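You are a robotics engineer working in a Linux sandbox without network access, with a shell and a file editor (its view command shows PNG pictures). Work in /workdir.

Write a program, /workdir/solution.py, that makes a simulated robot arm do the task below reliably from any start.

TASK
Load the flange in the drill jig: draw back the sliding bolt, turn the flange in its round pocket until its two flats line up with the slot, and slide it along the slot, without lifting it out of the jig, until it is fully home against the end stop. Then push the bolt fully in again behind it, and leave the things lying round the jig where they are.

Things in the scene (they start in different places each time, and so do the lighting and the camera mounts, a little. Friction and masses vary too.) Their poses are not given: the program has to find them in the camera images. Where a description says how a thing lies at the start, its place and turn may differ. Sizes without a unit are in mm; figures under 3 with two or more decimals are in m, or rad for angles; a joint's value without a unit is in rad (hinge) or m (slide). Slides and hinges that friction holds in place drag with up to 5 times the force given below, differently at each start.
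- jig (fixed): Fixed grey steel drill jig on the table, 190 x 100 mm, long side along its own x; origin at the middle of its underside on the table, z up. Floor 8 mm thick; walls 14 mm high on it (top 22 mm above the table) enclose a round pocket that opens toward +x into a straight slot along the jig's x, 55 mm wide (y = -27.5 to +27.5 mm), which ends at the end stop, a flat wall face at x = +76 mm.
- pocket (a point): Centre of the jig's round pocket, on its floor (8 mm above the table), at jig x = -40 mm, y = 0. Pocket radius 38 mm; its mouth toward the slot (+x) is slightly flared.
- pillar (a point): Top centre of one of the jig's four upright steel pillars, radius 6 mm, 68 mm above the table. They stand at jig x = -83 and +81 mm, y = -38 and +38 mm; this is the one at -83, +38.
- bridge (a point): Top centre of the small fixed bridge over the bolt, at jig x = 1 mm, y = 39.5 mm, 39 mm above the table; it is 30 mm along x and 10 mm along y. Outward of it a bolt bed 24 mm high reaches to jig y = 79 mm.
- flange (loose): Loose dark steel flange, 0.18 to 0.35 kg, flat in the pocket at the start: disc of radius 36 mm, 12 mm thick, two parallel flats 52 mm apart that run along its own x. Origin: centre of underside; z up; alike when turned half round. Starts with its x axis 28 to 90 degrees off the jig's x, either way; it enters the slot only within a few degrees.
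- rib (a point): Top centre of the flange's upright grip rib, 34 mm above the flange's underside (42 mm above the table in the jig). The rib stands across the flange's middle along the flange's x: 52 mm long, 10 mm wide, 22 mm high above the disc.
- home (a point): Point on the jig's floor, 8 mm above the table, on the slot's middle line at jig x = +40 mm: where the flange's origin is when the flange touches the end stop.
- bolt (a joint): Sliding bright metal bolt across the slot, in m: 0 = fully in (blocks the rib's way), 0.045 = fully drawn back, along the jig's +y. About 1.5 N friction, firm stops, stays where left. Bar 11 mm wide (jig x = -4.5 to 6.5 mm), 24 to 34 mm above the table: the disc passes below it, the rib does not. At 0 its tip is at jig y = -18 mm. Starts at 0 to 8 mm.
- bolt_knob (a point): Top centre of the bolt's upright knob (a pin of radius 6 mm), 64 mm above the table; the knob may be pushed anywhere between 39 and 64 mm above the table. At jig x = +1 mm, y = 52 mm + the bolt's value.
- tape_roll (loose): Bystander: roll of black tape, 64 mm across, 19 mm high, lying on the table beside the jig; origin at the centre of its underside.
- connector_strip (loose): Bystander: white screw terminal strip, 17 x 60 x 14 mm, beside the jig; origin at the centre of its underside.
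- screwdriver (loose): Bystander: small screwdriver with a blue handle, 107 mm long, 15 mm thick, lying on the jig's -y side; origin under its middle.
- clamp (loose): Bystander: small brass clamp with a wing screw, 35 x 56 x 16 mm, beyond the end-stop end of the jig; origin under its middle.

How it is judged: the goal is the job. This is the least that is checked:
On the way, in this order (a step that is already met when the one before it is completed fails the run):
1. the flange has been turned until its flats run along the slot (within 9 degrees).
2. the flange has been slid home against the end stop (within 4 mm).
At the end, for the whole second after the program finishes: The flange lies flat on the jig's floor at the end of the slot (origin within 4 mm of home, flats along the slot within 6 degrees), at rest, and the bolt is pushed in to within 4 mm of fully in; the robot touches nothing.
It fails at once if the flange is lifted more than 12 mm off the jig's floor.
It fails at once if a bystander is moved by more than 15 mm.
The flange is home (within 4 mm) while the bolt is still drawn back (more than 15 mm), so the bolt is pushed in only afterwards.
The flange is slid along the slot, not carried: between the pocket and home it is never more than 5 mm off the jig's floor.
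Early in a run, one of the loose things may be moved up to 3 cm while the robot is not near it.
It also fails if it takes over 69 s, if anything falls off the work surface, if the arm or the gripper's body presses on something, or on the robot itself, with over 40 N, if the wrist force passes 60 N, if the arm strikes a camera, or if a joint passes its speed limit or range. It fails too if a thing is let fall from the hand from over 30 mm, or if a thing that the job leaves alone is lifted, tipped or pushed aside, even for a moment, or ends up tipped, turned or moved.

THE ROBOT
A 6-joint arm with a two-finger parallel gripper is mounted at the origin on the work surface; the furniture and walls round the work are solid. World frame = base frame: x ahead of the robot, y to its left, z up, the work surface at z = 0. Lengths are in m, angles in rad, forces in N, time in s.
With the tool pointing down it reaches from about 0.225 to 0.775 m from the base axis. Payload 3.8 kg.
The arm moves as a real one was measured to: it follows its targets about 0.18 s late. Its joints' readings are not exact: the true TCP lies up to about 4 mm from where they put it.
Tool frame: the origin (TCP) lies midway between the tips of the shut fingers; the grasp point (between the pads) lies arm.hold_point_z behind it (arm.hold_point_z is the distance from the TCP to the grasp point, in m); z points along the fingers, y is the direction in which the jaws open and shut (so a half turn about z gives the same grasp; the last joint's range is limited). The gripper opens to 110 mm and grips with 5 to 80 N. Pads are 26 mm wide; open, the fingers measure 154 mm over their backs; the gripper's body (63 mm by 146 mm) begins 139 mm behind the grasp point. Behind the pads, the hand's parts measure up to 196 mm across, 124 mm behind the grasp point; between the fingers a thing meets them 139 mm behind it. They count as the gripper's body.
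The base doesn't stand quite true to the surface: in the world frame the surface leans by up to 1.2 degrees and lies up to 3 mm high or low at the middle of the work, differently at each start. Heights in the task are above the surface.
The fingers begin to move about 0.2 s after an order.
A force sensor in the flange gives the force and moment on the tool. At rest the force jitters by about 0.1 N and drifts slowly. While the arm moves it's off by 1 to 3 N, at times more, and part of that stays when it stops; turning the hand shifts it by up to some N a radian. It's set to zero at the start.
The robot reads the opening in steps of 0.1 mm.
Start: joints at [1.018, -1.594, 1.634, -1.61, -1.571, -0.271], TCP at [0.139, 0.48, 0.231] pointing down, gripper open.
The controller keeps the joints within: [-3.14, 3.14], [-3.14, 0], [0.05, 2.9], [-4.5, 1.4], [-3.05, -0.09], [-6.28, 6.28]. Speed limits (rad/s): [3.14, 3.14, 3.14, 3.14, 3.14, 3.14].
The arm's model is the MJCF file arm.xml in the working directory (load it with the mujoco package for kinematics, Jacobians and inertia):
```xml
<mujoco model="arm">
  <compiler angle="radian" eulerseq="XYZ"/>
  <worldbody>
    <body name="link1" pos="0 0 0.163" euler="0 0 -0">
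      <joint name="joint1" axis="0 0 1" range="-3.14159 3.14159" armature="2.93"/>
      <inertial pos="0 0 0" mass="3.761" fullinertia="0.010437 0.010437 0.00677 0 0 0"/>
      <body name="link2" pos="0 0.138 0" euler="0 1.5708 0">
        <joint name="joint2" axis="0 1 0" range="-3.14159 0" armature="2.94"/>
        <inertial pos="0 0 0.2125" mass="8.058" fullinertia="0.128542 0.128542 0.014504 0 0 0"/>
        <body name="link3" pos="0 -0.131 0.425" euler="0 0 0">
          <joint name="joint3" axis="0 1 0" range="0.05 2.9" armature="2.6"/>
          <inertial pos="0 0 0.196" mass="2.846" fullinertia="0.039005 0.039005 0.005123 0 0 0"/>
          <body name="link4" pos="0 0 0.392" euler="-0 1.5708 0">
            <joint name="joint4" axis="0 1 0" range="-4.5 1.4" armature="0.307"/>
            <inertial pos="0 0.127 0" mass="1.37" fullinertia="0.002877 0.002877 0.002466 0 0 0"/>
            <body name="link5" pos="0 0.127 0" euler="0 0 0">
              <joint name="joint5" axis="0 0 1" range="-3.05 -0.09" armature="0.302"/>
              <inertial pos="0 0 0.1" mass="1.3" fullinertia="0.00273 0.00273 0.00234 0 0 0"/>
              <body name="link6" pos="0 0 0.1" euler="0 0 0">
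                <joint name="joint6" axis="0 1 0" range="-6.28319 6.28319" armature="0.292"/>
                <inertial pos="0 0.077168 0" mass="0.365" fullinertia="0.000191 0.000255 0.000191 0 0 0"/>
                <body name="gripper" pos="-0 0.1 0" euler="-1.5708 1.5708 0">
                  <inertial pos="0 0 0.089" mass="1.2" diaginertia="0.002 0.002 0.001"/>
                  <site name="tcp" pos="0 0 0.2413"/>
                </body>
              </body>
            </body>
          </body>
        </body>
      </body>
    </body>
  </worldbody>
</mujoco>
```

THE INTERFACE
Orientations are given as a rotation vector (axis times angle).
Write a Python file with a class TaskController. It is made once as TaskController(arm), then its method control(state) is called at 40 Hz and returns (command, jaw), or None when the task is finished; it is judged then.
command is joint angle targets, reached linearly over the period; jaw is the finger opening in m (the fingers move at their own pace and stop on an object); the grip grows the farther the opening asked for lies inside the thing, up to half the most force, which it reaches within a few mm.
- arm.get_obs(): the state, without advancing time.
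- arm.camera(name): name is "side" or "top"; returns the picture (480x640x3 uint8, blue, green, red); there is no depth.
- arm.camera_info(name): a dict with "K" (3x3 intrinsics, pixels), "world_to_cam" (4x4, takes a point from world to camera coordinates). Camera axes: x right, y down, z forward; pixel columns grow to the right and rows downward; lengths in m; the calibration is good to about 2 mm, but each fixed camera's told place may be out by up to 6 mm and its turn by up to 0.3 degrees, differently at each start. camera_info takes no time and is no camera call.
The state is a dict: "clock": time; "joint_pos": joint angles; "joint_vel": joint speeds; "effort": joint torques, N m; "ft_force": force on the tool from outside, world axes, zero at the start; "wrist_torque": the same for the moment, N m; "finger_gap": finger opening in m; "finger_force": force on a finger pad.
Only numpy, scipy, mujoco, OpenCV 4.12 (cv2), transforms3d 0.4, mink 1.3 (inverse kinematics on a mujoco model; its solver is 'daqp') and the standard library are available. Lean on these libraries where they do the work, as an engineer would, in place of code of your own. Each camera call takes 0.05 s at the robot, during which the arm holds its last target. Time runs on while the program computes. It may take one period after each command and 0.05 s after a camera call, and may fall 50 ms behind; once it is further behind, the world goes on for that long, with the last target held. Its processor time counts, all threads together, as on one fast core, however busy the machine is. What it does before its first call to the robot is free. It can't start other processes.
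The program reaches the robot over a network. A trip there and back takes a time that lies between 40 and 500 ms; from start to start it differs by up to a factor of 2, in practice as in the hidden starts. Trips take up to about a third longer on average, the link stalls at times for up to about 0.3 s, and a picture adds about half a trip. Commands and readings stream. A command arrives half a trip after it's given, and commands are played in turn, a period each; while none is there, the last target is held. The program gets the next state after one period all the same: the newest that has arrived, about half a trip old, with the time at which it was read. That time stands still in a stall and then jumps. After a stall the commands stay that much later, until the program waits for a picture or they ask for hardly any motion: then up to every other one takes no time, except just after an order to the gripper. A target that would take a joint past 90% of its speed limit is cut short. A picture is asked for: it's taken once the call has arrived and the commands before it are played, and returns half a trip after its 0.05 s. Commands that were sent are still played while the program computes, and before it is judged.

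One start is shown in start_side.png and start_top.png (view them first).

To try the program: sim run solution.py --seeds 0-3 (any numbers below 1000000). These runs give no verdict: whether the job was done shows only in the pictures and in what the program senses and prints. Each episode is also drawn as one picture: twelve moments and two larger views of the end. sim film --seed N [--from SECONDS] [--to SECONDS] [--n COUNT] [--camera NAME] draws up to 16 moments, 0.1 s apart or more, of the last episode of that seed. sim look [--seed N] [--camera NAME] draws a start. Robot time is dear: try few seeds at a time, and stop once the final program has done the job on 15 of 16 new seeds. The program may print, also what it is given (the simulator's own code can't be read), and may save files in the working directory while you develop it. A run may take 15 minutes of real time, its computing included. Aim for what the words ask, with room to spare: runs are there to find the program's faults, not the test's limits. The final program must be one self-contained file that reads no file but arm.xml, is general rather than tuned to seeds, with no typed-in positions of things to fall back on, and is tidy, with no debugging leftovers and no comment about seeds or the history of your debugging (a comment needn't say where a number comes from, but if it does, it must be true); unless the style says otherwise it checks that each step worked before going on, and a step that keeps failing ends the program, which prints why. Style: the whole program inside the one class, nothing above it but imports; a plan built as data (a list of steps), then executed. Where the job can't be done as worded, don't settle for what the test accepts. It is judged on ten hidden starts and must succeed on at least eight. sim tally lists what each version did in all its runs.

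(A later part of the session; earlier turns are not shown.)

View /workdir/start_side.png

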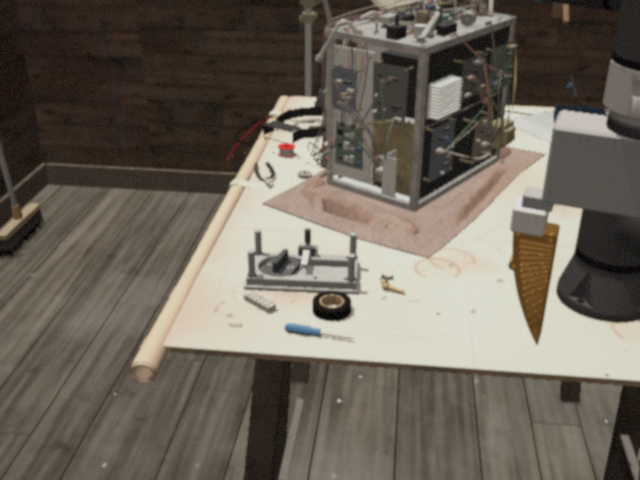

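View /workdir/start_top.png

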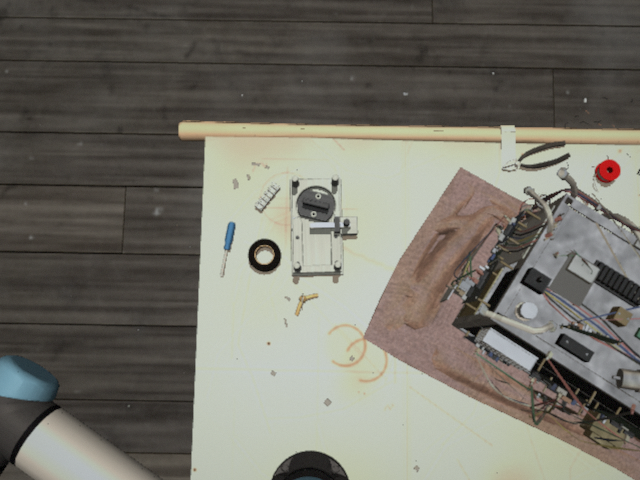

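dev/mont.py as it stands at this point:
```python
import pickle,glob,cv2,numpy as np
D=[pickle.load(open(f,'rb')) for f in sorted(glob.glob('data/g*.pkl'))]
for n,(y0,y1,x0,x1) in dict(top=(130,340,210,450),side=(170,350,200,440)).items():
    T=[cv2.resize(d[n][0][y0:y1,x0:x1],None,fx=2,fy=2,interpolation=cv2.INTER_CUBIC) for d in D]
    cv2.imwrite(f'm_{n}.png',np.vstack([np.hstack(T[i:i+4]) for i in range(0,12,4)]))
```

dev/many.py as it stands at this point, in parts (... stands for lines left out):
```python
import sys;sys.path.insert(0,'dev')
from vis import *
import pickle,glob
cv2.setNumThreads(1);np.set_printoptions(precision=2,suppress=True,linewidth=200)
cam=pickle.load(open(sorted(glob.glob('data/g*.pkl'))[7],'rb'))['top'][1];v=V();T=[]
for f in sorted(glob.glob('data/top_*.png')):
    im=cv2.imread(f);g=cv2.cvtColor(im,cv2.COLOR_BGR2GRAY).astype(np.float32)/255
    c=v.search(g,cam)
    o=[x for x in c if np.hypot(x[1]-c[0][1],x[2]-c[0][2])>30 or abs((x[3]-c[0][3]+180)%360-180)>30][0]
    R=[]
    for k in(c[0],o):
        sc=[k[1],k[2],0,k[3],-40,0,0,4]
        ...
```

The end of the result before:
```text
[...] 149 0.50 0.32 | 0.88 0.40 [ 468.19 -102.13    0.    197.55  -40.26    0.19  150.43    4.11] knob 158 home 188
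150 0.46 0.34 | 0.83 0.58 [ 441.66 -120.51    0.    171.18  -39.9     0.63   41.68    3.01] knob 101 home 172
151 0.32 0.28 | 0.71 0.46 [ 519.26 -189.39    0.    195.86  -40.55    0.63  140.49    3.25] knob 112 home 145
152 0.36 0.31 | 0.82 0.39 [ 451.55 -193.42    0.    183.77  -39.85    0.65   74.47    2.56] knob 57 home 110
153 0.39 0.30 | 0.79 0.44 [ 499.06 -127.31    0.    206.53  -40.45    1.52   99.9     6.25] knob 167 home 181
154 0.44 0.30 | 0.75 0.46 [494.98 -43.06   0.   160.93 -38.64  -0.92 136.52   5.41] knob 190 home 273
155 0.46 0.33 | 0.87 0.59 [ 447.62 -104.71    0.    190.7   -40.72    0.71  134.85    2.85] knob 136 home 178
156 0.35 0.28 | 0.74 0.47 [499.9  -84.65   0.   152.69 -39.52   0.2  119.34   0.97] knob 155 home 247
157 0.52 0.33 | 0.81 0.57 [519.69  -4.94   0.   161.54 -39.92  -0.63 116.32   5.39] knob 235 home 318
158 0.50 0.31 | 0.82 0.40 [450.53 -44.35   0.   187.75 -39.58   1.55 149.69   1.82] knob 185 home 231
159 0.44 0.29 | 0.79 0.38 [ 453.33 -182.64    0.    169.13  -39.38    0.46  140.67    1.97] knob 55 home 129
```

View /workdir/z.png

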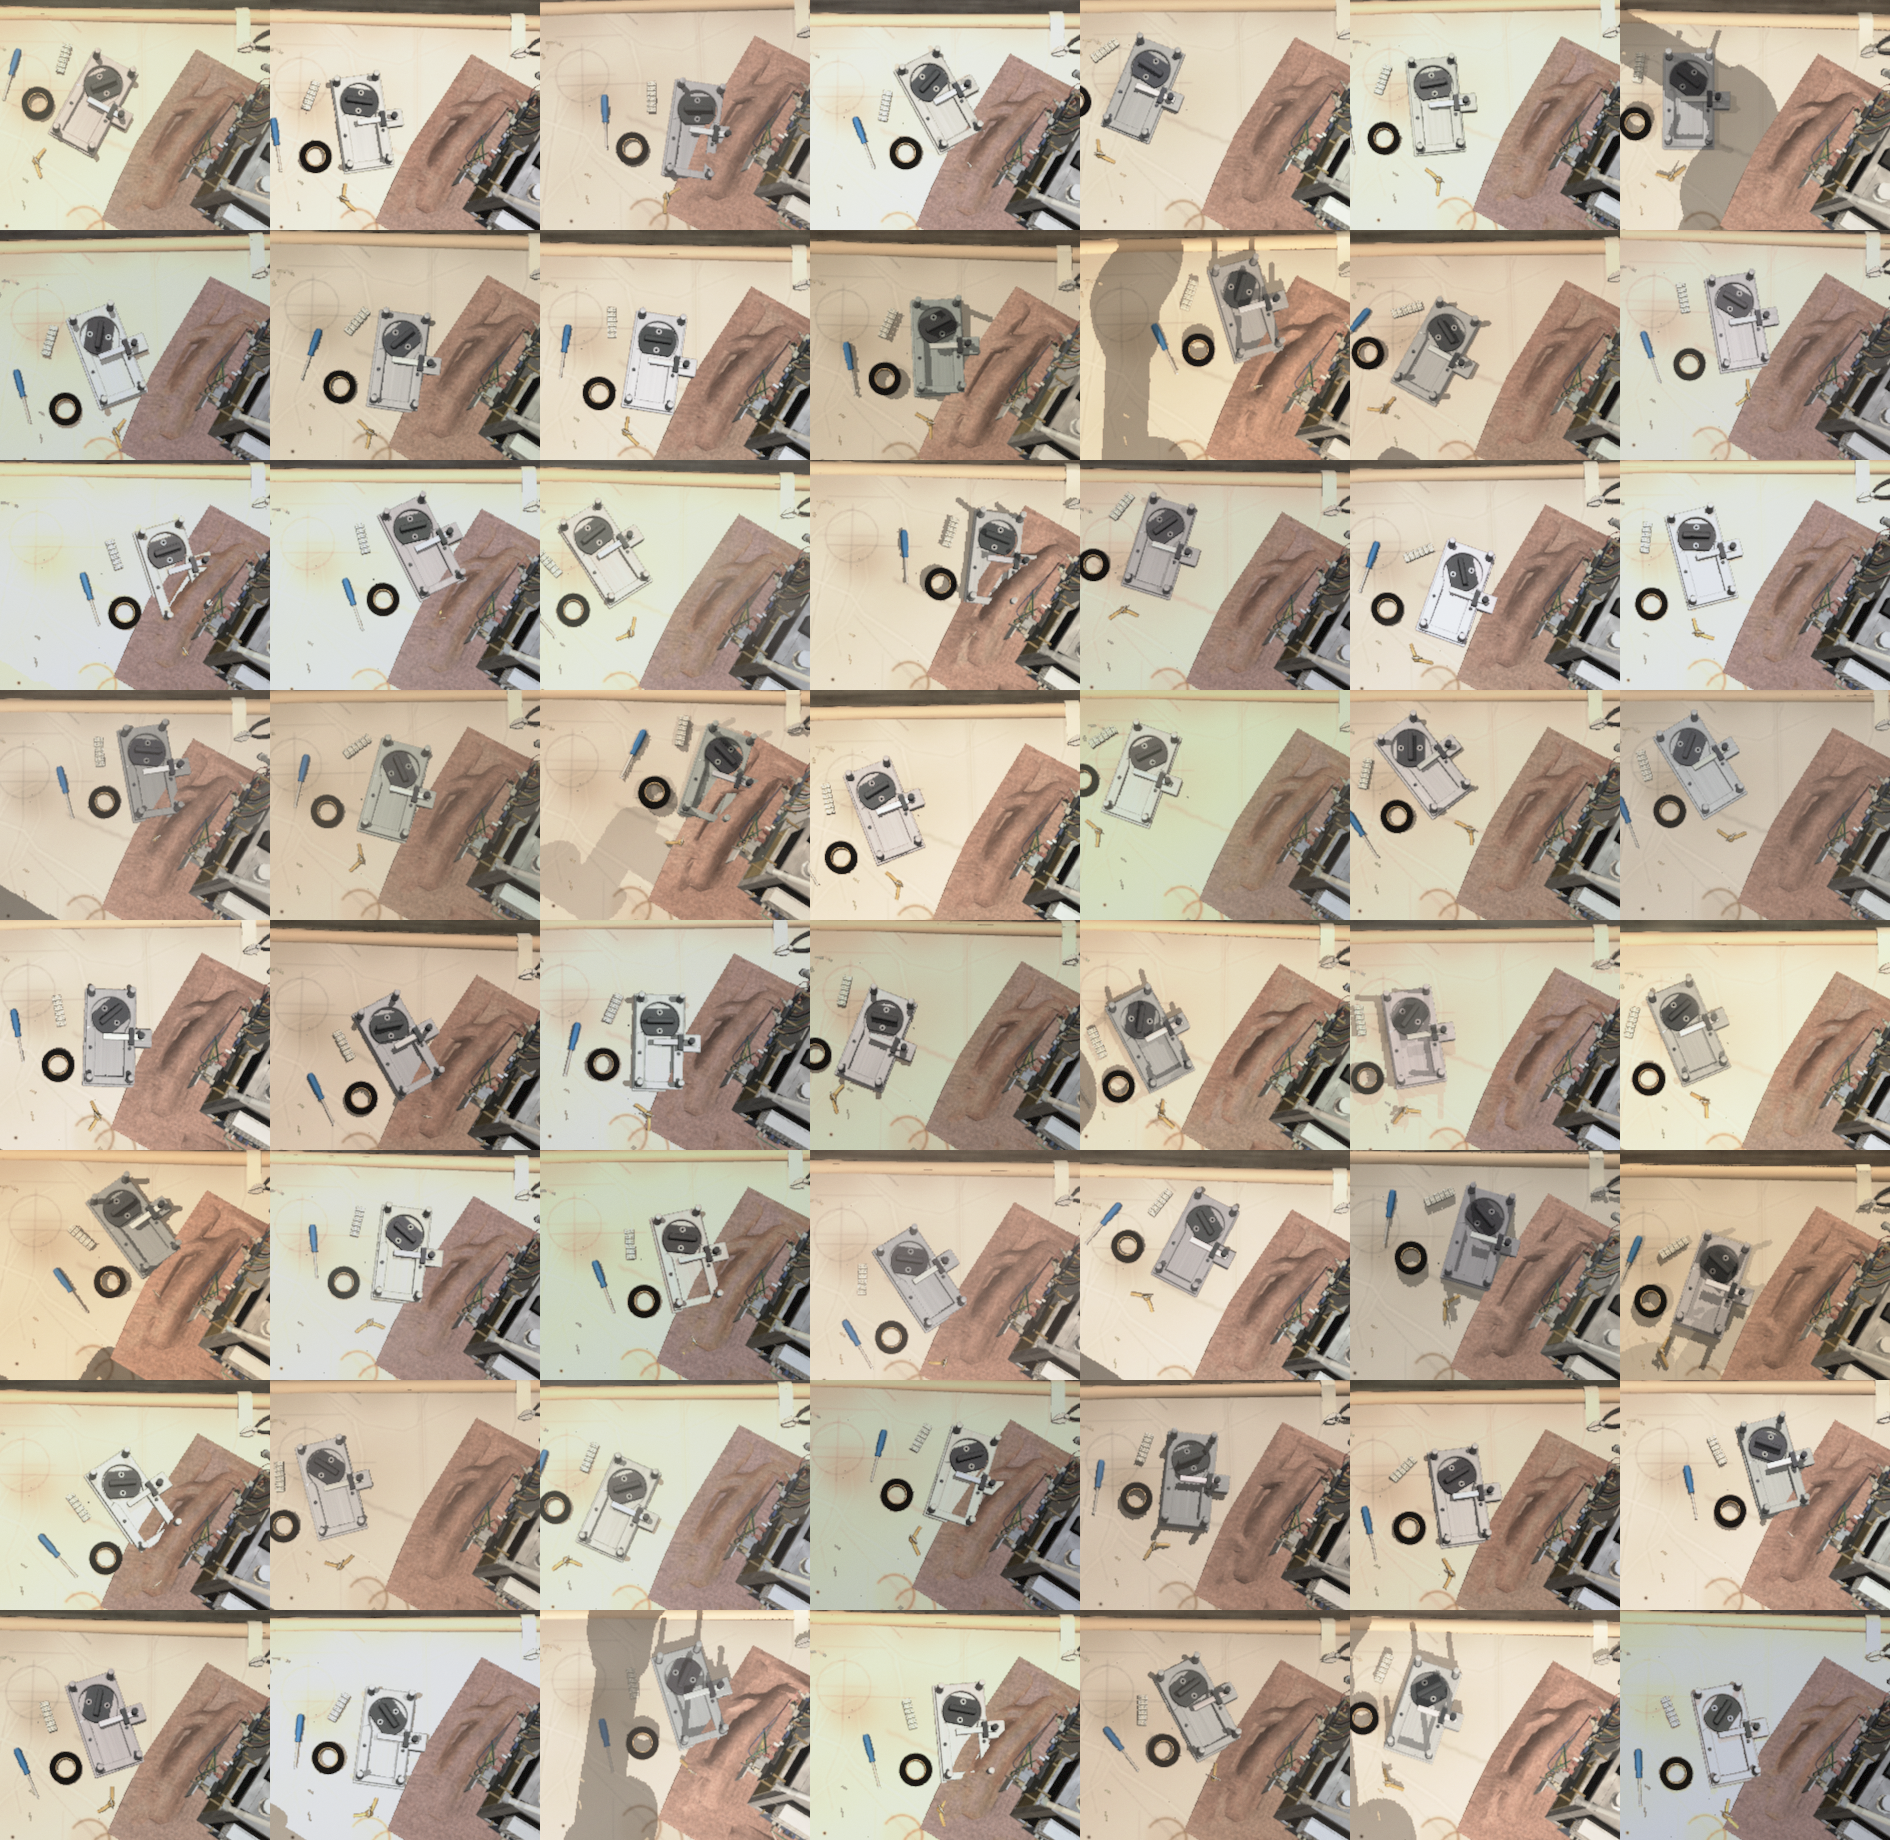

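```bash
cd /workdir; cat > solution.py <<'E'
import cv2
import mink
import mujoco
import numpy as np
from scipy.spatial.transform import Rotation


class TaskController:
    """Loads the flange in the drill jig.

    Each round looks at the jig from above, plans what is left to do as a list of steps and
    executes it; the job is done when a look leaves nothing to plan. Camera and arm disagree
    by more than the jig's clearances, so the jig's place is corrected by touch.

    Lengths are in mm, angles in degrees, forces in N. A hand pose is [x, y, z, yaw, lean] in
    the jig's frame: at yaw 0 the jaws close along y, and lean tips the wrist toward -y.
    A scene is [jig x, y, yaw (in the world), flange x, y, yaw, bolt (in the jig's frame)].
    """

    X, Y, Z, YAW, LEAN = range(5)
    JIG, FLANGE, BOLT = [0, 1, 2], [3, 4, 5], [6]

    # The jig.
    POCKET_X, HOME_X = -40.0, 40.0
    PILLAR_X, PILLAR_Y, PILLAR_TOP = -83.0, -38.0, 68.0
    KNOB_X, KNOB_Y, BOLT_TRAVEL = 1.0, 52.0, 45.0
    PIN_WIDTH, RIB_WIDTH = 12.0, 10.0

    # Fingertip heights, and the lean that keeps the hand's body over the jig at the knob.
    CLEAR_Z, PILLAR_Z, KNOB_Z, RIB_Z = 82.0, 52.0, 50.0, 26.0
    KNOB_LEAN = 30.0

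    # Motion and touch.
    PERIOD, TIME_LIMIT, ROUNDS = 0.025, 69.0, 3
    WIDE, NARROW = 42.0, 26.0   # jaw openings round a thing seen only, and one placed by touch
    SQUEEZE = 5.0               # how far inside a thing the jaws are sent
    GIVE = np.array([0.06, 0.06, 0.02])   # mm/N that the fingers yield along x, y, z
    FORCE_LIMIT = 35.0

    # Rough brightness of each part's top face; the fit refines these for every picture.
    TONES = dict(table=0.85, plate=0.7, cavity=0.7, wall=0.7, pillar=0.75, disc=0.3, ring=0.7,
                 hole=0.15, rib=0.3, bar=0.9, bridge=0.35, knob=0.3, screw=0.3)
    SUBPIXELS = 4
    GOOD_MATCH = 0.62

    def __init__(self, arm):
        self.arm = arm
        model = mujoco.MjModel.from_xml_path("arm.xml")
        self.commanded = mink.Configuration(model)
        self.measured = mink.Configuration(model)
        self.ik_task = mink.FrameTask("tcp", "site", position_cost=1.0, orientation_cost=1.0)
        self.ik_limits = [mink.ConfigurationLimit(model)]
        self.rough_tones = np.outer(list(self.TONES.values()), [1.0, 0.5, 0.5]).ravel()
        self.state = self.scene = self.pose = self.rest_pose = None
        self.origin = self.axes = None   # the jig's frame, in the arm's own coordinates
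        self.felt = set()                # axes along which touch has corrected that frame
        self.force_zero = np.zeros(3)
        self.jaw = self.WIDE
        self.job = self.run()

    def control(self, state):
        self.state = state
        try:
            next(self.job)
        except StopIteration:
            return None
        return self.joint_targets(), self.jaw / 1000

    # ---------------------------------------------------------------- plan and execution

    def run(self):
        """Looks, plans and executes until nothing is left to do; yields once per period."""
        for rounds_left in range(self.ROUNDS, -1, -1):
            try:
                self.look()
            except RuntimeError as fault:
                print(f"Stopped: {fault}.")
                return
            plan = self.make_plan()
            seen = "flange at x {:.1f}, y {:.1f} mm, {:.1f} deg; bolt at {:.1f} mm".format(
                *self.scene[3:])
            if not plan:
                print(f"Done: {seen}.")
                return
            seconds_per_step = 1.4
            if self.state["clock"] + seconds_per_step * len(plan) > self.TIME_LIMIT:
                print(f"Stopped, no time for another try: {seen}.")
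                return
            if not rounds_left:
                print(f"Stopped after {self.ROUNDS} tries: {seen}.")
                return
            try:
                yield from self.execute(plan)
            except RuntimeError as fault:
                print(f"Step failed: {fault}.")
                yield from self.back_away()

    def execute(self, plan):
        for name, action, *arguments in plan:
            for _ in action(*arguments):
                if np.linalg.norm(self.force()) > self.FORCE_LIMIT:
                    raise RuntimeError(f"too much force in '{name}'")
                yield

    def make_plan(self):
        """The steps still needed for the last scene seen: (name, action, arguments...)."""
        flange_x, flange_y, flange_yaw, bolt = self.scene[3:]
        flange_home = abs(flange_x - self.HOME_X) < 3 and abs(flange_yaw) < 5
        if flange_home and bolt < 3:
            return []
        square = 180.0 * round(self.rest_pose[self.YAW] / 180)
        across = square + np.copysign(90.0, flange_yaw)
        plan = []
        if not {self.Y, self.Z} <= self.felt:
            plan += self.pillar_steps(square)
        if not flange_home:
            if bolt < self.BOLT_TRAVEL - 3:
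                plan += self.bolt_steps(bolt, self.BOLT_TRAVEL, across, self.WIDE)
            plan += self.flange_steps(flange_x, flange_y, flange_yaw, square)
            bolt = self.BOLT_TRAVEL
        plan += self.bolt_steps(bolt, 0.0, across, self.NARROW)
        return plan + [("leave the jig", self.leave)]

    def pillar_steps(self, yaw):
        def at(z):
            return [self.PILLAR_X, self.PILLAR_Y, z, yaw, 0.0]
        return [
            ("go over the pillar", self.move, at(self.CLEAR_Z + 5), self.WIDE),
            ("straddle the pillar", self.move, at(self.PILLAR_Z)),
            ("clasp the pillar", self.clasp, "pillar", self.PIN_WIDTH),
            ("note the jig's y", self.note_centre, self.Y, self.PILLAR_Y),
            ("let go of the pillar", self.release),
            ("rise", self.move, at(self.CLEAR_Z - 2)),
            ("feel the pillar's top", self.feel_height, self.PILLAR_TOP),
            ("rise", self.rise),
        ]

    def bolt_steps(self, start, end, yaw, opening):
        def at(z):
            # The fingers lean, so their tips go a little past the knob to centre the pads on it.
            return [self.KNOB_X, self.KNOB_Y + start + 4, z, yaw, self.KNOB_LEAN]
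        return [
            ("go over the knob", self.move, at(self.CLEAR_Z), opening),
            ("straddle the knob", self.move, at(self.KNOB_Z)),
            ("clasp the knob", self.clasp, "knob", self.PIN_WIDTH),
            ("note the jig's x", self.note_centre, self.X, self.KNOB_X),
            ("slide the bolt", self.slide, "bolt", self.Y, end - start, self.X, False),
            ("let go of the knob", self.release),
            ("rise", self.rise),
        ]

    def flange_steps(self, x, y, angle, yaw):
        lined_up = [max(x, self.POCKET_X), 0.0, self.RIB_Z, yaw, 0.0]
        travel = self.HOME_X - lined_up[self.X]
        return [
            ("go over the rib", self.move, [x, y, self.CLEAR_Z, yaw + angle, 0.0], self.NARROW),
            ("straddle the rib", self.move, [x, y, self.RIB_Z, yaw + angle, 0.0]),
            ("clasp the rib", self.clasp, "rib", self.RIB_WIDTH),
            ("turn the flange", self.turn, lined_up),
            ("slide the flange", self.slide, "flange", self.X, travel, self.Y, True),
            ("let go of the rib", self.release),
            ("rise", self.rise),
        ]

    # ---------------------------------------------------------------- actions

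    def move(self, goal, jaw=None):
        """Free move of the hand."""
        if jaw is not None:
            self.jaw = jaw
        change = np.array(goal) - self.pose
        distance = np.linalg.norm(change[:3])
        seconds = max(0.1 * np.sqrt(distance), distance / 270, np.abs(change[3:]).max() / 65, 0.3)
        for share in self.smooth_shares(seconds):
            self.pose += share * change
            yield

    def rise(self):
        yield from self.move([*self.pose[:2], self.CLEAR_Z, *self.pose[3:]])

    def leave(self):
        """Returns to the starting place, out of the camera's view of the jig."""
        yield from self.move([*self.rest_pose[:3], self.pose[self.YAW], 0.0])

    def back_away(self):
        """After a fault: takes the load off the hand, lets go and leaves."""
        self.pose[:3] = self.tip()
        self.jaw = max(self.jaw, self.NARROW)
        yield from self.wait(0.7)
        yield from self.rise()
        yield from self.leave()

    def clasp(self, thing, width):
        """Closes the jaws slowly, yielding sideways until the thing lies midway between them."""
        yield from self.settle()
        closing = self.hand_rotation().apply([0.0, 1.0, 0.0])
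        while self.jaw > width - self.SQUEEZE:
            self.jaw = max(self.jaw - 16 * self.PERIOD, width - self.SQUEEZE)
            self.comply(closing)
            yield
        steady = 0
        for _ in self.wait(3.0):
            self.comply(closing)
            yield
            centred = abs(self.force() @ closing) < 2.0
            held = self.holding() and self.gap() < width + 1
            steady = steady + 1 if centred and held else 0
            if steady >= 14:
                return
        raise RuntimeError(f"no steady hold on the {thing} (gap {self.gap():.1f} mm)")

    def note_centre(self, axis, value):
        """Takes the clasped pin as the reference for the jig's place along one axis."""
        self.correct_frame(axis, value)
        yield

    def feel_height(self, height):
        """Touches a top face of known height with the shut fingers."""
        self.jaw = 0.0
        yield from self.settle()
        for _ in self.wait(7.0):
            if self.force()[self.Z] > 4.0:
                self.correct_frame(self.Z, height)
                self.pose[self.Z] = height + 1.0
                return
            self.creep(self.Z, -1.0, speed=5.0, lead=1.4)
            yield
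            if self.tip()[self.Z] < height - 13:
                break
        raise RuntimeError("felt no top on the pillar")

    def turn(self, goal):
        """Turns the held flange on the jig's floor."""
        change = np.array(goal) - self.pose
        change[self.Z] = 0.0
        gap = self.gap()
        for share in self.smooth_shares(0.6 + abs(change[self.YAW]) / 55):
            self.pose += share * change
            self.keep_on_floor()
            yield
        for _ in self.wait(0.4):
            self.keep_on_floor()
            yield
        if not self.holding() or abs(self.gap() - gap) > 1.0:
            raise RuntimeError("the flange did not turn with the hand")

    def slide(self, thing, axis, travel, side_axis, on_floor):
        """Slides the held thing along its guide to the stop that lies `travel` away."""
        sign, start = np.sign(travel), self.tip()[axis]

        def follow_guide():
            self.comply(np.eye(3)[side_axis])
            if on_floor:
                self.keep_on_floor()

        drag = []
        quick = max(abs(travel) - 2.0, 0.0)
        for share in self.smooth_shares(0.8 + quick / 28):
            self.pose[axis] += sign * share * quick
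            follow_guide()
            yield
            drag.append(-sign * self.force()[axis])
        stop_force = np.clip(np.median(drag[len(drag) // 2:]), 1.0, 10.0) + 6.0
        for _ in self.wait(4.0):
            moved = sign * (self.felt_point()[axis] - start)
            if -sign * self.force()[axis] > stop_force or moved > abs(travel) + 5:
                break
            self.creep(axis, sign, speed=5.0, lead=3.0)
            follow_guide()
            yield
        if not self.holding() or abs(moved - abs(travel)) > 5:
            raise RuntimeError(f"the {thing} went {moved:.1f} mm instead of {abs(travel):.1f} mm")

    def release(self):
        """Takes the load off the fingers and opens them."""
        self.pose[:2] = self.tip()[:2]
        self.jaw = self.NARROW
        for _ in self.wait(2.0):
            yield
            if self.gap() > self.NARROW - 8:
                return
        raise RuntimeError("the fingers did not open")

    # ---------------------------------------------------------------- motion and touch

    def wait(self, seconds):
        for _ in range(round(seconds / self.PERIOD)):
            yield

    def smooth_shares(self, seconds):
        """The share of a minimum-jerk move that falls in each period."""
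        t = np.linspace(0, 1, round(seconds / self.PERIOD) + 1)
        return np.diff(t ** 3 * (10 - 15 * t + 6 * t ** 2))

    def settle(self):
        """Waits until arm and fingers have arrived, then zeroes the force reading."""
        readings = []
        for _ in self.wait(2.5):
            yield
            if np.linalg.norm(self.tip() - self.pose[:3]) < 0.3 and abs(self.gap() - self.jaw) < 1.5:
                readings.append(self.state["ft_force"])
            if len(readings) == 8:
                self.force_zero = np.mean(readings, axis=0)
                return
        raise RuntimeError("something is in the hand's way")

    def comply(self, direction):
        """Draws the target toward the unloaded position; unlike a force loop, it bears delay."""
        self.pose[:3] += 0.3 * direction * (direction @ (self.felt_point() - self.pose[:3]))

    def keep_on_floor(self):
        """Presses the flange lightly down, following the slope of the jig's floor."""
        goal = np.clip(self.felt_point()[self.Z] - 0.25, self.RIB_Z - 4, self.RIB_Z + 3)
        self.pose[self.Z] += 0.3 * (goal - self.pose[self.Z])

    def creep(self, axis, sign, speed, lead):
        """Advances while the target is under `lead` ahead of the arm, which bounds the force."""
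        if sign * (self.pose[axis] - self.tip()[axis]) < lead:
            self.pose[axis] += sign * speed * self.PERIOD

    def correct_frame(self, axis, value):
        """Shifts the jig's frame so that the point being touched lies at `value`."""
        error = self.felt_point()[axis] - value
        self.origin += self.axes.apply(error * np.eye(3)[axis])
        self.pose[axis] -= error
        self.felt.add(axis)

    def gap(self):
        return 1000 * self.state["finger_gap"]

    def holding(self):
        return self.state["finger_force"] > 4.0

    def force(self):
        return self.axes.apply(self.state["ft_force"] - self.force_zero, inverse=True)

    def tcp(self):
        self.measured.update(self.state["joint_pos"])
        return self.measured.get_transform_frame_to_world("tcp", "site")

    def tip(self):
        """Where the joints put the TCP, in the jig's frame."""
        return self.axes.apply(1000 * self.tcp().translation() - self.origin, inverse=True)

    def felt_point(self):
        """Where the fingertips are, allowing for their bending under the force."""
        return self.tip() + self.GIVE * self.force()

    def hand_rotation(self):
        return Rotation.from_euler("xzx", [180.0, *self.pose[3:]], degrees=True)

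    def joint_targets(self):
        rotation = mink.SO3.from_matrix((self.axes * self.hand_rotation()).as_matrix())
        position = (self.origin + self.axes.apply(self.pose[:3])) / 1000
        self.ik_task.set_target(mink.SE3.from_rotation_and_translation(rotation, position))
        for _ in range(2):
            step = mink.solve_ik(self.commanded, [self.ik_task], 1.0, "daqp", 1e-9,
                                 limits=self.ik_limits)
            self.commanded.integrate_inplace(step, 1.0)
        return self.commanded.q

    def adopt_frame(self):
        """Sets the jig's frame from the scene and expresses the hand's pose in it."""
        self.origin = np.array([*self.scene[:2], 0.0])
        self.axes = Rotation.from_euler("z", self.scene[2], degrees=True)
        self.commanded.update(self.state["joint_pos"])
        heading = self.axes.apply(self.tcp().rotation().as_matrix()[:, 0], inverse=True)
        self.pose = np.array([*self.tip(), np.degrees(np.arctan2(heading[1], heading[0])), 0.0])
        self.rest_pose = self.pose.copy()

    # ---------------------------------------------------------------- vision

    def look(self):
        """Updates the scene by fitting a drawing of the jig to the top camera's picture."""
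        camera = self.arm.camera_info("top")
        for _ in range(2):
            picture = cv2.cvtColor(self.arm.camera("top"), cv2.COLOR_BGR2GRAY)
            picture = picture.astype(np.float32) / 255
            guesses = self.search(picture, camera) if self.scene is None else [self.scene]
            for guess in guesses:
                scene, match = self.measure(picture, camera, guess)
                if match > self.GOOD_MATCH:
                    self.scene = scene
                    if self.origin is None:
                        self.adopt_frame()
                    return
        raise RuntimeError("the jig cannot be made out in the top picture")

    def search(self, picture, camera):
        """The likeliest few scenes, by template matching of the flange and the jig round it."""
        to_world = np.linalg.inv(camera["world_to_cam"])

        def scene_at(u, v, yaw, flange_yaw):
            ray = to_world[:3, :3] @ np.linalg.solve(camera["K"], [u, v, 1.0])
            disc_top = 1000 * (to_world[:3, 3] + ray * (0.02 - to_world[2, 3]) / ray[2])
            jig = disc_top[:2] - self.POCKET_X * self.rotation_2d(yaw)[:, 0]
            return np.array([*jig, yaw, self.POCKET_X, 0.0, flange_yaw, 4.0])

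        detail = self.band_pass(picture, 1.0)
        u0, v0 = camera["K"][:2, 2].astype(int)

        def template(yaw, flange_yaw, radius):
            window = (u0 - radius, v0 - radius, 2 * radius + 1, 2 * radius + 1)
            labels = self.draw(camera, scene_at(u0, v0, yaw, flange_yaw), window)
            return self.band_pass(self.shade(labels, self.rough_tones), 1.2)

        inner, outer = 15, 76   # pixel radii that take in the flange's face and the whole jig
        turns, yaws = np.arange(0, 180, 10), np.arange(0, 360, 6)
        maps = np.array([
            cv2.matchTemplate(np.pad(detail, inner), template(0, turn, 2 * inner)[inner:-inner, inner:-inner],
                              cv2.TM_CCOEFF_NORMED) for turn in turns])
        best = maps.max(axis=0)
        for _ in range(3):
            u, v = cv2.minMaxLoc(best)[3]
            cv2.circle(best, (u, v), inner, -1.0, cv2.FILLED)
            turn = turns[maps[:, v, u].argmax()]
            patch = np.pad(detail, outer + 3)[v:v + 2 * outer + 7, u:u + 2 * outer + 7]
            yaw = max(yaws, key=lambda a: cv2.matchTemplate(
                patch, template(a, turn - a, outer), cv2.TM_CCOEFF_NORMED).max())
            yield scene_at(u, v, yaw, turn - yaw)

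    def measure(self, picture, camera, scene):
        """Refines a rough scene; also returns how well it matches the picture."""
        in_pocket = [[self.POCKET_X, 0, turn] for turn in range(-90, 90, 10)]
        in_slot = [[x, 0, 0] for x in np.linspace(self.POCKET_X, self.HOME_X, 17)]
        if self.scene is None:
            scene, _ = self.fit(picture, camera, scene, self.JIG, [2.0, 2.0, 1.0])
        scene = self.choose(picture, camera, scene, self.FLANGE, in_pocket + in_slot)
        scene = self.choose(picture, camera, scene, self.BOLT, np.linspace(0, self.BOLT_TRAVEL, 16))
        free = self.FLANGE + self.BOLT + (self.JIG if self.scene is None else [])
        scene, match = self.fit(picture, camera, scene, free, [1.0, 0.7, 0.5, 0.5, 0.5])
        scene[5] = (scene[5] + 90) % 180 - 90
        return scene, match

    def choose(self, picture, camera, scene, entries, options):
        """The scene with the option for the given entries that is most like the picture."""
        u, v, width, height = window = self.window(camera, scene)
        seen = self.band_pass(picture[v:v + height, u:u + width], 0.7)
        trials = np.tile(scene, (len(options), 1))
        trials[:, entries] = np.reshape(options, (len(options), -1))

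        def likeness(trial):
            drawn = self.shade(self.draw(camera, trial, window), self.rough_tones)
            drawn = self.band_pass(drawn, 1.0)
            return np.sum(seen * drawn) / np.linalg.norm(drawn)
        return max(trials, key=likeness)

    def fit(self, picture, camera, scene, free, blurs):
        """Gauss-Newton on the free entries, one step per blur; shadows count as outliers."""
        scene = scene.copy()
        u, v, width, height = window = self.window(camera, scene)
        steps = np.diag([1.0, 1.0, 0.7, 1.0, 1.0, 2.0, 1.0])[free]
        weights = np.ones((height, width))
        for blur in blurs:
            seen = self.band_pass(picture[v:v + height, u:u + width], blur)
            drawn_blur = np.hypot(blur, 0.6)   # the lens adds some blur of its own
            labels = self.draw(camera, scene, window)
            on_jig = cv2.dilate(labels[::self.SUBPIXELS, ::self.SUBPIXELS], np.ones((5, 5))) > 0
            tones = self.fit_tones(labels, seen, drawn_blur, weights * on_jig)

            def predict(trial):
                return self.band_pass(self.shade(self.draw(camera, trial, window), tones), drawn_blur)

            drawn = predict(scene)
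            error = seen - drawn
            weights = 1 / np.hypot(1, error / (2.5 * np.median(np.abs(error[on_jig])) + 1e-6))
            slopes = np.array([((predict(scene + s) - predict(scene - s)) / 2 * weights)[on_jig]
                               for s in steps])
            update = np.linalg.lstsq(slopes.T, (error * weights)[on_jig], rcond=1e-3)[0]
            scene += np.clip(update, -4, 4) @ steps
        return scene, np.corrcoef(seen[on_jig], drawn[on_jig])[0, 1]

    def fit_tones(self, labels, seen, blur, weights):
        """Least-squares brightness of every face, held weakly to the rough tones."""
        count, (height, width) = len(self.rough_tones), seen.shape
        rows, columns = np.indices(labels.shape) // self.SUBPIXELS
        cover = np.bincount(((rows * width + columns) * count + labels).ravel(),
                            minlength=height * width * count) / self.SUBPIXELS ** 2
        cover = self.band_pass(cover.reshape(height, width, count).astype(np.float32), blur)
        basis = cover.reshape(-1, count) * weights.reshape(-1, 1)
        rest = (seen * weights).ravel() - basis @ self.rough_tones
        return self.rough_tones + np.linalg.solve(basis.T @ basis + 0.02 * np.eye(count),
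                                                  basis.T @ rest)

    def prisms(self, scene):
        """The jig as upright prisms in drawing order: (part, outlines, bottom z, top z)."""
        def circle(x, y, radius, corners=16):
            angles = np.linspace(0, 2 * np.pi, corners, endpoint=False)
            return np.c_[x + radius * np.cos(angles), y + radius * np.sin(angles)]

        def box(x0, x1, y0, y1):
            return np.array([[x0, y0], [x1, y0], [x1, y1], [x0, y1]], float)

        def on_flange(outline):
            return outline @ self.rotation_2d(scene[5]).T + scene[3:5]

        bolt = scene[6]
        cavity = np.vstack([circle(self.POCKET_X, 0, 38, 32)[5:-4], box(-6, 76, -27.5, 27.5)])
        disc = np.clip(circle(0, 0, 36, 48), [-36, -26], [36, 26])
        return [
            ("plate", [box(-95, 95, -50, 50)], 0, 8),
            ("cavity", [cavity[::-1]], 22, 8),
            ("disc", [on_flange(disc)], 8, 20),
            *[(part, [on_flange(circle(0, y, radius))], 20, 20)
              for part, radius in (("ring", 5), ("hole", 2.2)) for y in (-18, 18)],
            ("wall", [box(-16.5, 17.5, 46, 79)], 0, 24),
            ("wall", [box(-92, 89, -46, 46), cavity], 8, 22),
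            *[("screw", [circle(22, y, 3)], 22, 22) for y in (-37, 37)],
            ("bar", [box(-4.5, 6.5, bolt - 18, bolt + 58)], 24, 34),
            ("bridge", [box(-14, 16, 34.5, 44.5)], 22, 39),
            ("rib", [on_flange(box(-26, 26, -5, 5))], 20, 42),
            ("knob", [circle(self.KNOB_X, self.KNOB_Y + bolt, 6)], 38, 64),
            *[("pillar", [circle(x, y, 6)], 22, 68) for x in (-83, 81) for y in (-38, 38)],
        ]

    def draw(self, camera, scene, window):
        """Oversampled picture of face labels: three per part, for its top and two kinds of side."""
        projection, eye = self.projection(camera, scene)
        labels = np.zeros((window[3] * self.SUBPIXELS, window[2] * self.SUBPIXELS), np.uint8)
        bits = 4

        def pixels(outline, z):
            points = outline @ projection[:, :2].T + projection[:, 2] * z + projection[:, 3]
            points = (points[:, :2] / points[:, 2:] - window[:2] + 0.5) * self.SUBPIXELS - 0.5
            return np.rint(points * 2 ** bits).astype(np.int32)

        for part, outlines, bottom, top in self.prisms(scene):
            label, outline = 3 * list(self.TONES).index(part), outlines[0]
            if bottom != top:
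                following = np.roll(np.arange(len(outline)), -1)
                normals = (outline[following] - outline) @ [[0, -1], [1, 0]]
                low, high = pixels(outline, bottom), pixels(outline, top)
                sides = np.stack([low, low[following], high[following], high], axis=1)
                for i in np.flatnonzero(np.sum((eye[:2] - outline) * normals, axis=1) > 0):
                    kind = 1 + int(abs(normals[i, 0]) > abs(normals[i, 1]))
                    cv2.fillConvexPoly(labels, sides[i], label + kind, cv2.LINE_8, bits)
            if top >= bottom:
                cv2.fillPoly(labels, [pixels(o, top) for o in outlines], label, cv2.LINE_8, bits)
        return labels

    def shade(self, labels, tones):
        table = np.pad(tones, (0, 256 - len(tones))).astype(np.float32)
        scale = 1 / self.SUBPIXELS
        return cv2.resize(cv2.LUT(labels, table), None, fx=scale, fy=scale,
                          interpolation=cv2.INTER_AREA)

    def projection(self, camera, scene):
        """The 3 x 4 matrix from the jig's frame to pixels, and the camera's place in that frame."""
        to_world = np.eye(4)
        to_world[:2, :2], to_world[:2, 3] = self.rotation_2d(scene[2]), scene[:2]
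        to_world[:3] /= 1000
        to_camera = camera["world_to_cam"] @ to_world
        return camera["K"] @ to_camera[:3], np.linalg.inv(to_camera)[:3, 3]

    def window(self, camera, scene):
        """The part of the picture that holds the jig: (left, top, width, height)."""
        corners = np.array([[x, y, z, 1] for x in (-95, 95) for y in (-50, 105) for z in (0, 68)])
        points = corners @ self.projection(camera, scene)[0].T
        points = points[:, :2] / points[:, 2:]
        low = np.maximum(points.min(axis=0) - 8, 0).astype(int)
        high = np.minimum(points.max(axis=0) + 8, [640, 480]).astype(int)
        return (*low, *(high - low))

    @staticmethod
    def band_pass(image, blur):
        image = cv2.GaussianBlur(image, (0, 0), blur)
        return image - cv2.GaussianBlur(image, (0, 0), 4.0)

    @staticmethod
    def rotation_2d(angle):
        cos, sin = np.cos(np.radians(angle)), np.sin(np.radians(angle))
        return np.array([[cos, -sin], [sin, cos]])
E
cat > dev/many2.py <<'E'
import sys;sys.path.insert(0,'.')
from solution import *
import pickle,glob,time
cv2.setNumThreads(1);np.set_printoptions(precision=2,suppress=True,linewidth=200)
D=[pickle.load(open(f,'rb'))['top'] for f in sorted(glob.glob('data/g*.pkl'))];cam=D[7][1]
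D=[(i,*d) for i,d in enumerate(D)]+[(f[9:12],cv2.imread(f),cam) for f in sorted(glob.glob('data/top_*.png'))]
v=TaskController(None)
for n,im,cam in D:
    g=cv2.cvtColor(im,cv2.COLOR_BGR2GRAY).astype(np.float32)/255;R=[];t=time.process_time()
    for gs in v.search(g,cam):
        R.append(v.measure(g,cam,gs))
        if len(R)==1:t=time.process_time()-t
    print(n,R[0][0],np.array([r[1] for r in R]),'%.1f'%t)
E
OMP_NUM_THREADS=1 python dev/many2.py
```

```text
0 [ 546.   -217.28  188.86  -41.43   -0.23   48.34    4.79] [0.84 0.53 0.5 ] 1.1
1 [ 542.87 -184.48  155.1   -40.98    0.69   35.89    3.26] [0.76 0.36 0.34] 1.0
2 [517.24  -2.18 149.82 -39.89   0.19 -61.96   5.18] [0.88 0.39 0.44] 1.2
3 [450.61 -80.32 214.31 -40.73   0.3   79.38   3.97] [0.86 0.4  0.36] 1.2
4 [535.66 -28.46 154.28 -40.12  -0.16  49.67   6.61] [0.93 0.38 0.43] 1.1
5 [ 532.26 -130.95  174.9   -39.51    0.14   69.25    5.62] [0.89 0.26 0.34] 0.7
6 [509.78 -96.49 168.5  -41.05  -0.18  34.39  -0.21] [0.88 0.36 0.26] 0.9
7 [516.8  -73.67 164.55 -40.96   0.53 -50.6    6.7 ] [0.92 0.36 0.47] 0.8
8 [521.35 -70.53 203.16 -39.8   -0.28  74.27   0.58] [0.92 0.37 0.45] 0.9
9 [ 466.84 -118.94  150.98  -41.6     0.97   45.39    8.35] [0.8  0.15 0.49] 0.8
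10 [ 454.31 -160.44  159.23  -40.32   -0.73  -48.59    3.63] [0.76 0.42 0.25] 0.7
11 [551.29  10.55 202.37 -40.09   0.9  -38.31  -0.18] [0.86 0.35 0.37] 1.0
100 [488.82 -81.43 150.63 -38.71  -0.27 -39.28   4.39] [0.8  0.39 0.14] 1.5
101 [451.52 -77.51 187.6  -40.03   1.62  73.57   6.33] [0.79 0.45 0.11] 1.3
102 [ 434.27 -194.4   170.39  -39.83    0.04  -82.45    7.7 ] [0.78 0.44 0.54] 1.3
103 [ 492.32 -149.38  207.72  -39.43   -0.04  -70.68    4.69] [0.82 0.45 0.37] 1.4
104 [517.03 -23.13 157.09 -40.51   0.09  80.04   3.62] [0.89 0.36 0.4 ] 0.7
105 [484.24 -65.74 185.14 -40.38  -0.32 -86.35   4.47] [0.85 0.42 0.29] 0.8
106 [495.68 -34.35 178.85 -38.62  -0.92  51.91   1.65] [0.7  0.18 0.34] 1.1
107 [ 445.82 -105.63  199.92  -39.92   -0.02  -29.21    0.34] [0.81 0.42 0.43] 0.8
108 [ 434.43 -147.39  171.33  -40.61   -0.19  -42.51    3.97] [0.78 0.37 0.55] 0.9
109 [ 433.71 -120.07  170.04  -39.96   -0.67  -89.49    4.74] [0.9  0.41 0.16] 0.9
110 [ 461.91 -146.32  181.05  -39.75    0.71  -65.18    0.02] [0.77 0.14 0.33] 0.8
111 [ 532.78 -220.71  194.93  -40.09   -0.59  -31.78    1.94] [0.74 0.18 0.2 ] 0.9
112 [454.09 -66.73 150.04 -40.74  -0.74  60.9    0.67] [0.78 0.45 0.12] 0.8
113 [ 509.2  -127.29  188.56  -40.31    1.14   49.13    0.  ] [0.83 0.43 0.25] 0.8
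114 [ 470.43 -231.62  196.09  -40.1     0.67  -88.44    6.54] [0.76 0.3  0.33] 1.2
115 [ 518.14 -194.01  204.93  -41.28   -0.43   78.27    1.  ] [0.85 0.42 0.33] 0.8
116 [508.48 -26.93 211.92 -40.29   0.64 -84.32   1.51] [0.92 0.37 0.41] 1.0
117 [ 493.06 -255.09  171.44  -40.04   -0.46   76.63    0.86] [0.73 0.2  0.36] 0.8
118 [521.16 -54.81 162.02 -39.69  -0.97 -37.44   2.95] [0.84 0.45 0.39] 0.9
119 [ 432.8  -103.12  159.77  -39.55   -0.57   30.59    4.01] [0.82 0.43 0.16] 0.8
120 [500.97 -58.45 193.72 -40.11   0.49  73.8    6.73] [0.89 0.42 0.42] 1.1
121 [ 528.06 -191.16  188.87  -39.84   -0.07   75.31    0.12] [0.74 0.16 0.34] 0.8
122 [ 494.07 -140.15  163.92  -39.73    0.05   37.68    8.04] [0.86 0.43 0.4 ] 0.8
123 [ 520.9  -241.33  159.78  -40.87   -0.35   62.78    6.62] [0.71 0.26 0.23] 0.8
124 [454.97 -43.58 200.67 -40.05   1.08 -79.14   0.85] [0.85 0.42 0.37] 0.8
125 [525.93 -20.27 159.36 -40.89   0.4  -43.88   2.75] [0.87 0.41 0.44] 1.1
126 [543.47 -44.87 216.26 -40.94   0.05 -39.17   4.04] [0.84 0.4  0.39] 0.9
127 [543.82 -56.96 210.9  -40.45   0.38 -51.23   0.36] [0.91 0.35 0.27] 0.8
128 [ 461.46 -111.64  177.58  -41.16    0.55  -48.04    4.03] [0.77 0.19 0.41] 0.8
129 [ 445.25 -147.59  208.04  -39.56    0.42   73.16    6.74] [0.83 0.4  0.25] 0.8
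130 [ 450.54 -128.46  177.76  -39.9     0.86  -89.27    4.74] [0.79 0.41 0.36] 0.7
131 [459.03 -28.24 157.24 -41.07   0.92 -80.53   4.  ] [0.76 0.43 0.43] 1.0
132 [460.12 -36.33 207.36 -39.76   0.24 -36.41   7.45] [0.76 0.24 0.42] 1.0
133 [463.05 -24.65 188.95 -39.59  -0.07 -43.98   3.01] [0.77 0.45 0.39] 0.9
134 [473.24 -32.12 202.19 -40.22   0.81 -70.62   0.6 ] [0.86 0.42 0.39] 0.8
135 [ 540.87 -160.47  215.04  -39.73    0.26   89.04    6.95] [0.72 0.13 0.3 ] 0.8
136 [ 485.03 -153.78  172.27  -39.61    0.61   54.42    0.24] [0.83 0.42 0.44] 0.7
137 [ 475.17 -181.56  191.91  -40.42   -0.04   71.23    0.74] [0.83 0.41 0.16] 0.7
138 [ 440.26 -112.22  212.48  -38.95    0.7    48.75    1.51] [0.81 0.44 0.37] 0.7
139 [ 508.73 -123.33  151.76  -39.07   -0.65   57.12    5.51] [0.84 0.2  0.43] 0.8
140 [ 517.89 -148.91  162.99  -40.15   -0.14   55.81    0.74] [0.83 0.38 0.54] 0.7
141 [429.1  -78.1  160.16 -39.92   0.19  64.48   3.47] [0.76 0.42 0.29] 0.7
142 [ 452.96 -156.39  213.57  -39.6     0.63   59.6     2.96] [0.81 0.4  0.13] 0.8
143 [480.55 -19.37 193.79 -39.45   0.87  42.63   3.07] [0.78 0.23 0.44] 0.7
144 [442.66 -52.41 155.38 -40.16  -1.08 -50.27   3.33] [0.83 0.42 0.41] 0.9
145 [ 498.73 -193.47  161.    -39.3     0.92  -56.62    0.68] [0.79 0.42 0.18] 0.7
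146 [ 493.25 -109.7   172.94  -39.51    0.2   -60.88   -0.62] [0.73 0.41 0.26] 0.7
147 [ 462.37 -110.96  187.22  -39.81    0.42  -66.14    2.64] [0.85 0.43 0.36] 0.7
148 [ 588.3  -284.68   57.86  -40.31   -0.05   89.07   12.92] [0.4  0.14 0.78] 0.8
149 [ 468.34 -102.17  197.48  -40.27    0.12  -29.37    4.14] [0.87 0.41 0.44] 0.8
150 [ 441.65 -120.52  171.42  -39.88    0.79   41.4     3.15] [0.83 0.44 0.43] 0.7
151 [ 519.35 -189.34  195.87  -40.52    0.79  -39.49    2.59] [0.7 0.2 0.4] 0.8
152 [ 451.52 -193.51  183.9   -39.93    0.73   74.48    1.83] [0.82 0.31 0.41] 0.7
153 [ 499.12 -127.11  206.46  -40.31    1.6   -79.92    6.65] [0.78 0.14 0.43] 0.8
154 [495.   -43.05 160.86 -38.64  -0.9  -43.24   5.43] [0.75 0.2  0.24] 0.7
155 [ 447.6  -104.73  190.79  -40.81    0.85  -45.43    2.77] [0.87 0.45 0.33] 0.8
156 [499.87 -84.56 152.63 -39.56   0.22 -60.72   1.07] [0.73 0.2  0.34] 0.7
157 [519.89  -4.8  161.47 -39.91  -0.5  -63.64   5.62] [0.8  0.45 0.28] 0.7
158 [450.5  -44.47 187.67 -39.7    1.48 -30.2   -0.59] [0.82 0.45 0.15] 0.7
159 [ 453.26 -182.68  169.21  -39.46    0.42  -39.58   -0.05] [0.8  0.43 0.25] 0.8
```

```bash
cd /workdir; cat > dev/t3.py <<'E'
import sys;sys.path.insert(0,'.')
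from solution import *
import pickle,glob,time
cv2.setNumThreads(1);np.set_printoptions(precision=2,suppress=True,linewidth=200)
D=[pickle.load(open(f,'rb'))['top'] for f in sorted(glob.glob('data/g*.pkl'))];cam=D[7][1]
D=[(i,*d) for i,d in enumerate(D)]+[(f[9:12],cv2.imread(f),cam) for f in sorted(glob.glob('data/top_*.png'))]
v=TaskController(None);M=[];E=[]
for n,im,cam in D:
    g=cv2.cvtColor(im,cv2.COLOR_BGR2GRAY).astype(np.float32)/255
    for gs in v.search(g,cam):
        sc,q=v.measure(g,cam,gs)
        if q>.62:break
    s2,_=v.fit(g,cam,sc,list(range(7)),[.5]*12);E.append(s2-sc)
    P=v.projection(cam,sc)[0]@[-40,0,20,1];u,w=np.rint(P[:2]/P[2]).astype(int)
    to=np.linalg.inv(cam['world_to_cam']);u0,v0=cam['K'][:2,2].astype(int);ray=to[:3,:3]@np.linalg.solve(cam['K'],[u0,v0,1]);c=1000*(to[:3,3]+ray*(.02-to[2,3])/ray[2])
    row=[]
    for r,b in((15,1),(15,.5),(19,1),(23,1),(23,.5)):
        det=v.band_pass(g,b)
        m=np.max([cv2.matchTemplate(np.pad(det,r),v.band_pass(v.shade(v.draw(cam,np.array([c[0]+40,c[1],0,-40,0,t,45]),(u0-2*r,v0-2*r,4*r+1,4*r+1)),v.rough_tones),np.hypot(b,.6))[r:-r,r:-r],cv2.TM_CCOEFF_NORMED) for t in range(0,180,10)],0)
        t=m[w-3:w+4,u-3:u+4].max();cv2.circle(m,(u,w),15,-1,-1);row.append(t-m.max())
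    M.append(row)
print(np.sort(M,0)[:6],np.median(M,0));print(np.abs(E).max(0),np.std(E,0))
E
OMP_NUM_THREADS=1 python dev/t3.py
```

```text
[[-0.02 -0.04 -0.17 -0.11 -0.09]
 [ 0.03  0.04 -0.1  -0.1  -0.07]
 [ 0.03  0.05 -0.07 -0.09 -0.06]
 [ 0.05  0.06 -0.07 -0.03 -0.01]
 [ 0.07  0.06 -0.02 -0.02  0.  ]
 [ 0.1   0.06 -0.02 -0.02  0.  ]] [0.18 0.18 0.12 0.09 0.1 ]
[0.39 0.86 0.27 0.42 0.58 2.   1.  ] [0.13 0.17 0.1  0.14 0.15 0.36 0.33]
```

```bash
cd /workdir; python - <<'E'
s=open('solution.py').read()
s=s.replace("        for _ in range(3):\n            u, v =","        for _ in range(8):\n            u, v =")
s=s.replace("[1.0, 0.7, 0.5, 0.5, 0.5])","[1.0, 0.7] + 6 * [0.5])")
open('solution.py','w').write(s)
E
cat > dev/wrap.py <<'E'

import pickle
Base=TaskController
class TaskController(Base):
    tag='';
    def __init__(s,arm):
        super().__init__(arm);s.log=[];np.set_printoptions(precision=1,suppress=True,linewidth=200)
    def look(s):
        super().look();print('look',s.scene,'%.1f'%s.state['clock'])
    def correct_frame(s,axis,value):
        print('   corr',axis,'%.2f'%(s.felt_point()[axis]-value));super().correct_frame(axis,value)
    def execute(s,plan):
        for st in plan:
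            s.tag=st[0].replace(' ','_');n=len(s.log)
            yield from super().execute([st])
            if len(s.log)>n+1 and st[0].split()[0] in('clasp','slide','turn','feel'):
                F=np.array([l[4] for l in s.log[n:]])
                print('%-22s %.1f-%.1f'%(st[0],s.log[n][1],s.state['clock']),'felt',s.felt_point(),'F',F.min(0),F.max(0),'gap %.1f ff %.1f'%(s.gap(),s.state['finger_force']))
    def control(s,st):
        r=super().control(st)
        if r is None:
            f='/workdir/data/log_%d_%d.pk'%(s.scene[0],-s.scene[1]);pickle.dump(s.log,open(f,'wb'));print(f)
        else: s.log.append((s.tag,st['clock'],s.pose[:4].copy(),s.tip(),s.force(),s.jaw,st['finger_gap'],st['finger_force'],s.axes.inv().apply(st['wrist_torque'])))
        return r
E
cat > dev/go.sh <<'E'
cat solution.py dev/wrap.py > dev/dbg.py; sim run dev/dbg.py --seeds $1
E
sh dev/go.sh 6-7
```

```text
seed 6: ran (47.63 s, 1.04 s of it while the program computed)
  peaks (forces smoothed over 0.04 s; joint_speed as a share of its limit): {'wrist_N': 26.56, 'joint_speed': 0.62}
  printed:
    look [ 532.3 -131.   174.9  -39.5    0.1   69.2    5.6] 0.0
    clasp the pillar       4.2-7.8 felt [-83.  -42.7  51.9] F [ -4.6 -11.8  -1.2] [0.6 6.8 1.8] gap 8.1 ff 40.0
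       corr 1 -4.72
       corr 2 0.26
    feel the pillar's top  8.7-12.2 felt [-83. -38.  68.] F [-0.7 -0.6 -1.2] [0.7 0.4 3.5] gap 0.4 ff 1.5
    clasp the knob         14.5-18.0 felt [ 0.7 61.5 50.1] F [-2.7 -5.3 -1.7] [5.7 0.6 0.7] gap 8.2 ff 40.0
       corr 0 -0.25
    slide the bolt         18.1-21.2 felt [  1.1 100.9  50.1] F [  0.3 -11.    0.5] [ 3.6 -0.5  6. ] gap 8.2 ff 40.0
    clasp the rib          24.1-26.4 felt [-39.5   0.1  26. ] F [-2.5 -1.7 -0.4] [0.5 0.4 2.5] gap 7.7 ff 40.0
    turn the flange        26.4-28.7 felt [-39.8   0.6  26. ] F [-4.3 -0.3 -0.1] [0.9 6.8 3.4] gap 7.7 ff 40.0
    slide the flange       28.7-33.1 felt [39.5  1.8 27.1] F [-10.6   2.7   0.3] [-3.   6.8  4.2] gap 7.7 ff 40.0
    clasp the knob         36.2-38.4 felt [  0.9 101.   50. ] F [-1.2 -0.5 -3.4] [2.3 2.  0.4] gap 8.2 ff 40.0
       corr 0 -0.06
    slide the bolt         38.5-41.7 felt [ 0.9 56.2 50. ] F [-2.7 -0.7 -5.8] [ 0.4 10.1  0.7] gap 8.2 ff 40.0
    look [ 532.3 -131.   174.9   39.3    1.3    0.1    0. ] 45.6
    Done: flange at x 39.3, y 1.3 mm, 0.1 deg; bolt at 0.0 mm.
    /workdir/data/log_532_130.pk
seed 7: ran (47.88 s, 1.39 s of it while the program computed)
  peaks (forces smoothed over 0.04 s; joint_speed as a share of its limit): {'wrist_N': 14.8, 'joint_speed': 0.71}
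  printed:
    look [516.8 -73.7 164.6 -41.    0.5 -50.5   6.7] 0.0
    clasp the pillar       4.3-7.9 felt [-83.  -39.2  52. ] F [-0.7 -6.3 -0.7] [0.5 5.5 0.8] gap 8.2 ff 40.1
       corr 1 -1.25
       corr 2 2.05
    feel the pillar's top  8.9-12.3 felt [-83.1 -38.   68. ] F [-1.  -1.  -1.6] [0.3 0.5 3.5] gap 0.4 ff 1.7
    clasp the knob         14.7-18.5 felt [ 2.4 62.8 49.8] F [-2.3 -2.3 -3.6] [11.1  1.6  5.6] gap 7.9 ff 39.6
       corr 0 1.44
    slide the bolt         18.5-21.7 felt [  0.9 101.4  49.2] F [-3.1 -9.2 -7.5] [-0.   1.4 -0.9] gap 7.9 ff 39.6
    clasp the rib          24.5-26.9 felt [-41.1   0.5  26.1] F [-2.5 -0.7 -1.5] [0.7 3.4 0.8] gap 7.7 ff 39.9
    turn the flange        26.9-28.8 felt [-40.5   0.1  26.2] F [-3.4 -1.4  0.1] [0.8 1.1 2.7] gap 7.7 ff 39.9
    slide the flange       28.8-33.2 felt [39.3 -0.6 25.7] F [-9.7 -1.9 -3.3] [-2.9 -0.4  1.7] gap 7.7 ff 40.0
    clasp the knob         36.3-38.6 felt [  0.9 101.   50. ] F [-0.6 -3.4 -0.7] [2.8 0.5 1.3] gap 7.8 ff 37.7
       corr 0 -0.08
    slide the bolt         38.6-42.0 felt [ 1.2 56.1 50.6] F [-1.  -0.5 -1.4] [2.9 9.1 6.1] gap 7.8 ff 37.7
    look [516.8 -73.7 164.6  39.2  -0.1  -0.3   0.3] 45.6
    Done: flange at x 39.2, y -0.1 mm, -0.3 deg; bolt at 0.3 mm.
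    /workdir/data/log_516_73.pk
seed 6 drawn, picture: /workdir/pics/film_15_6.png
seed 7 drawn, picture: /workdir/pics/film_15_7.png
2 run
```

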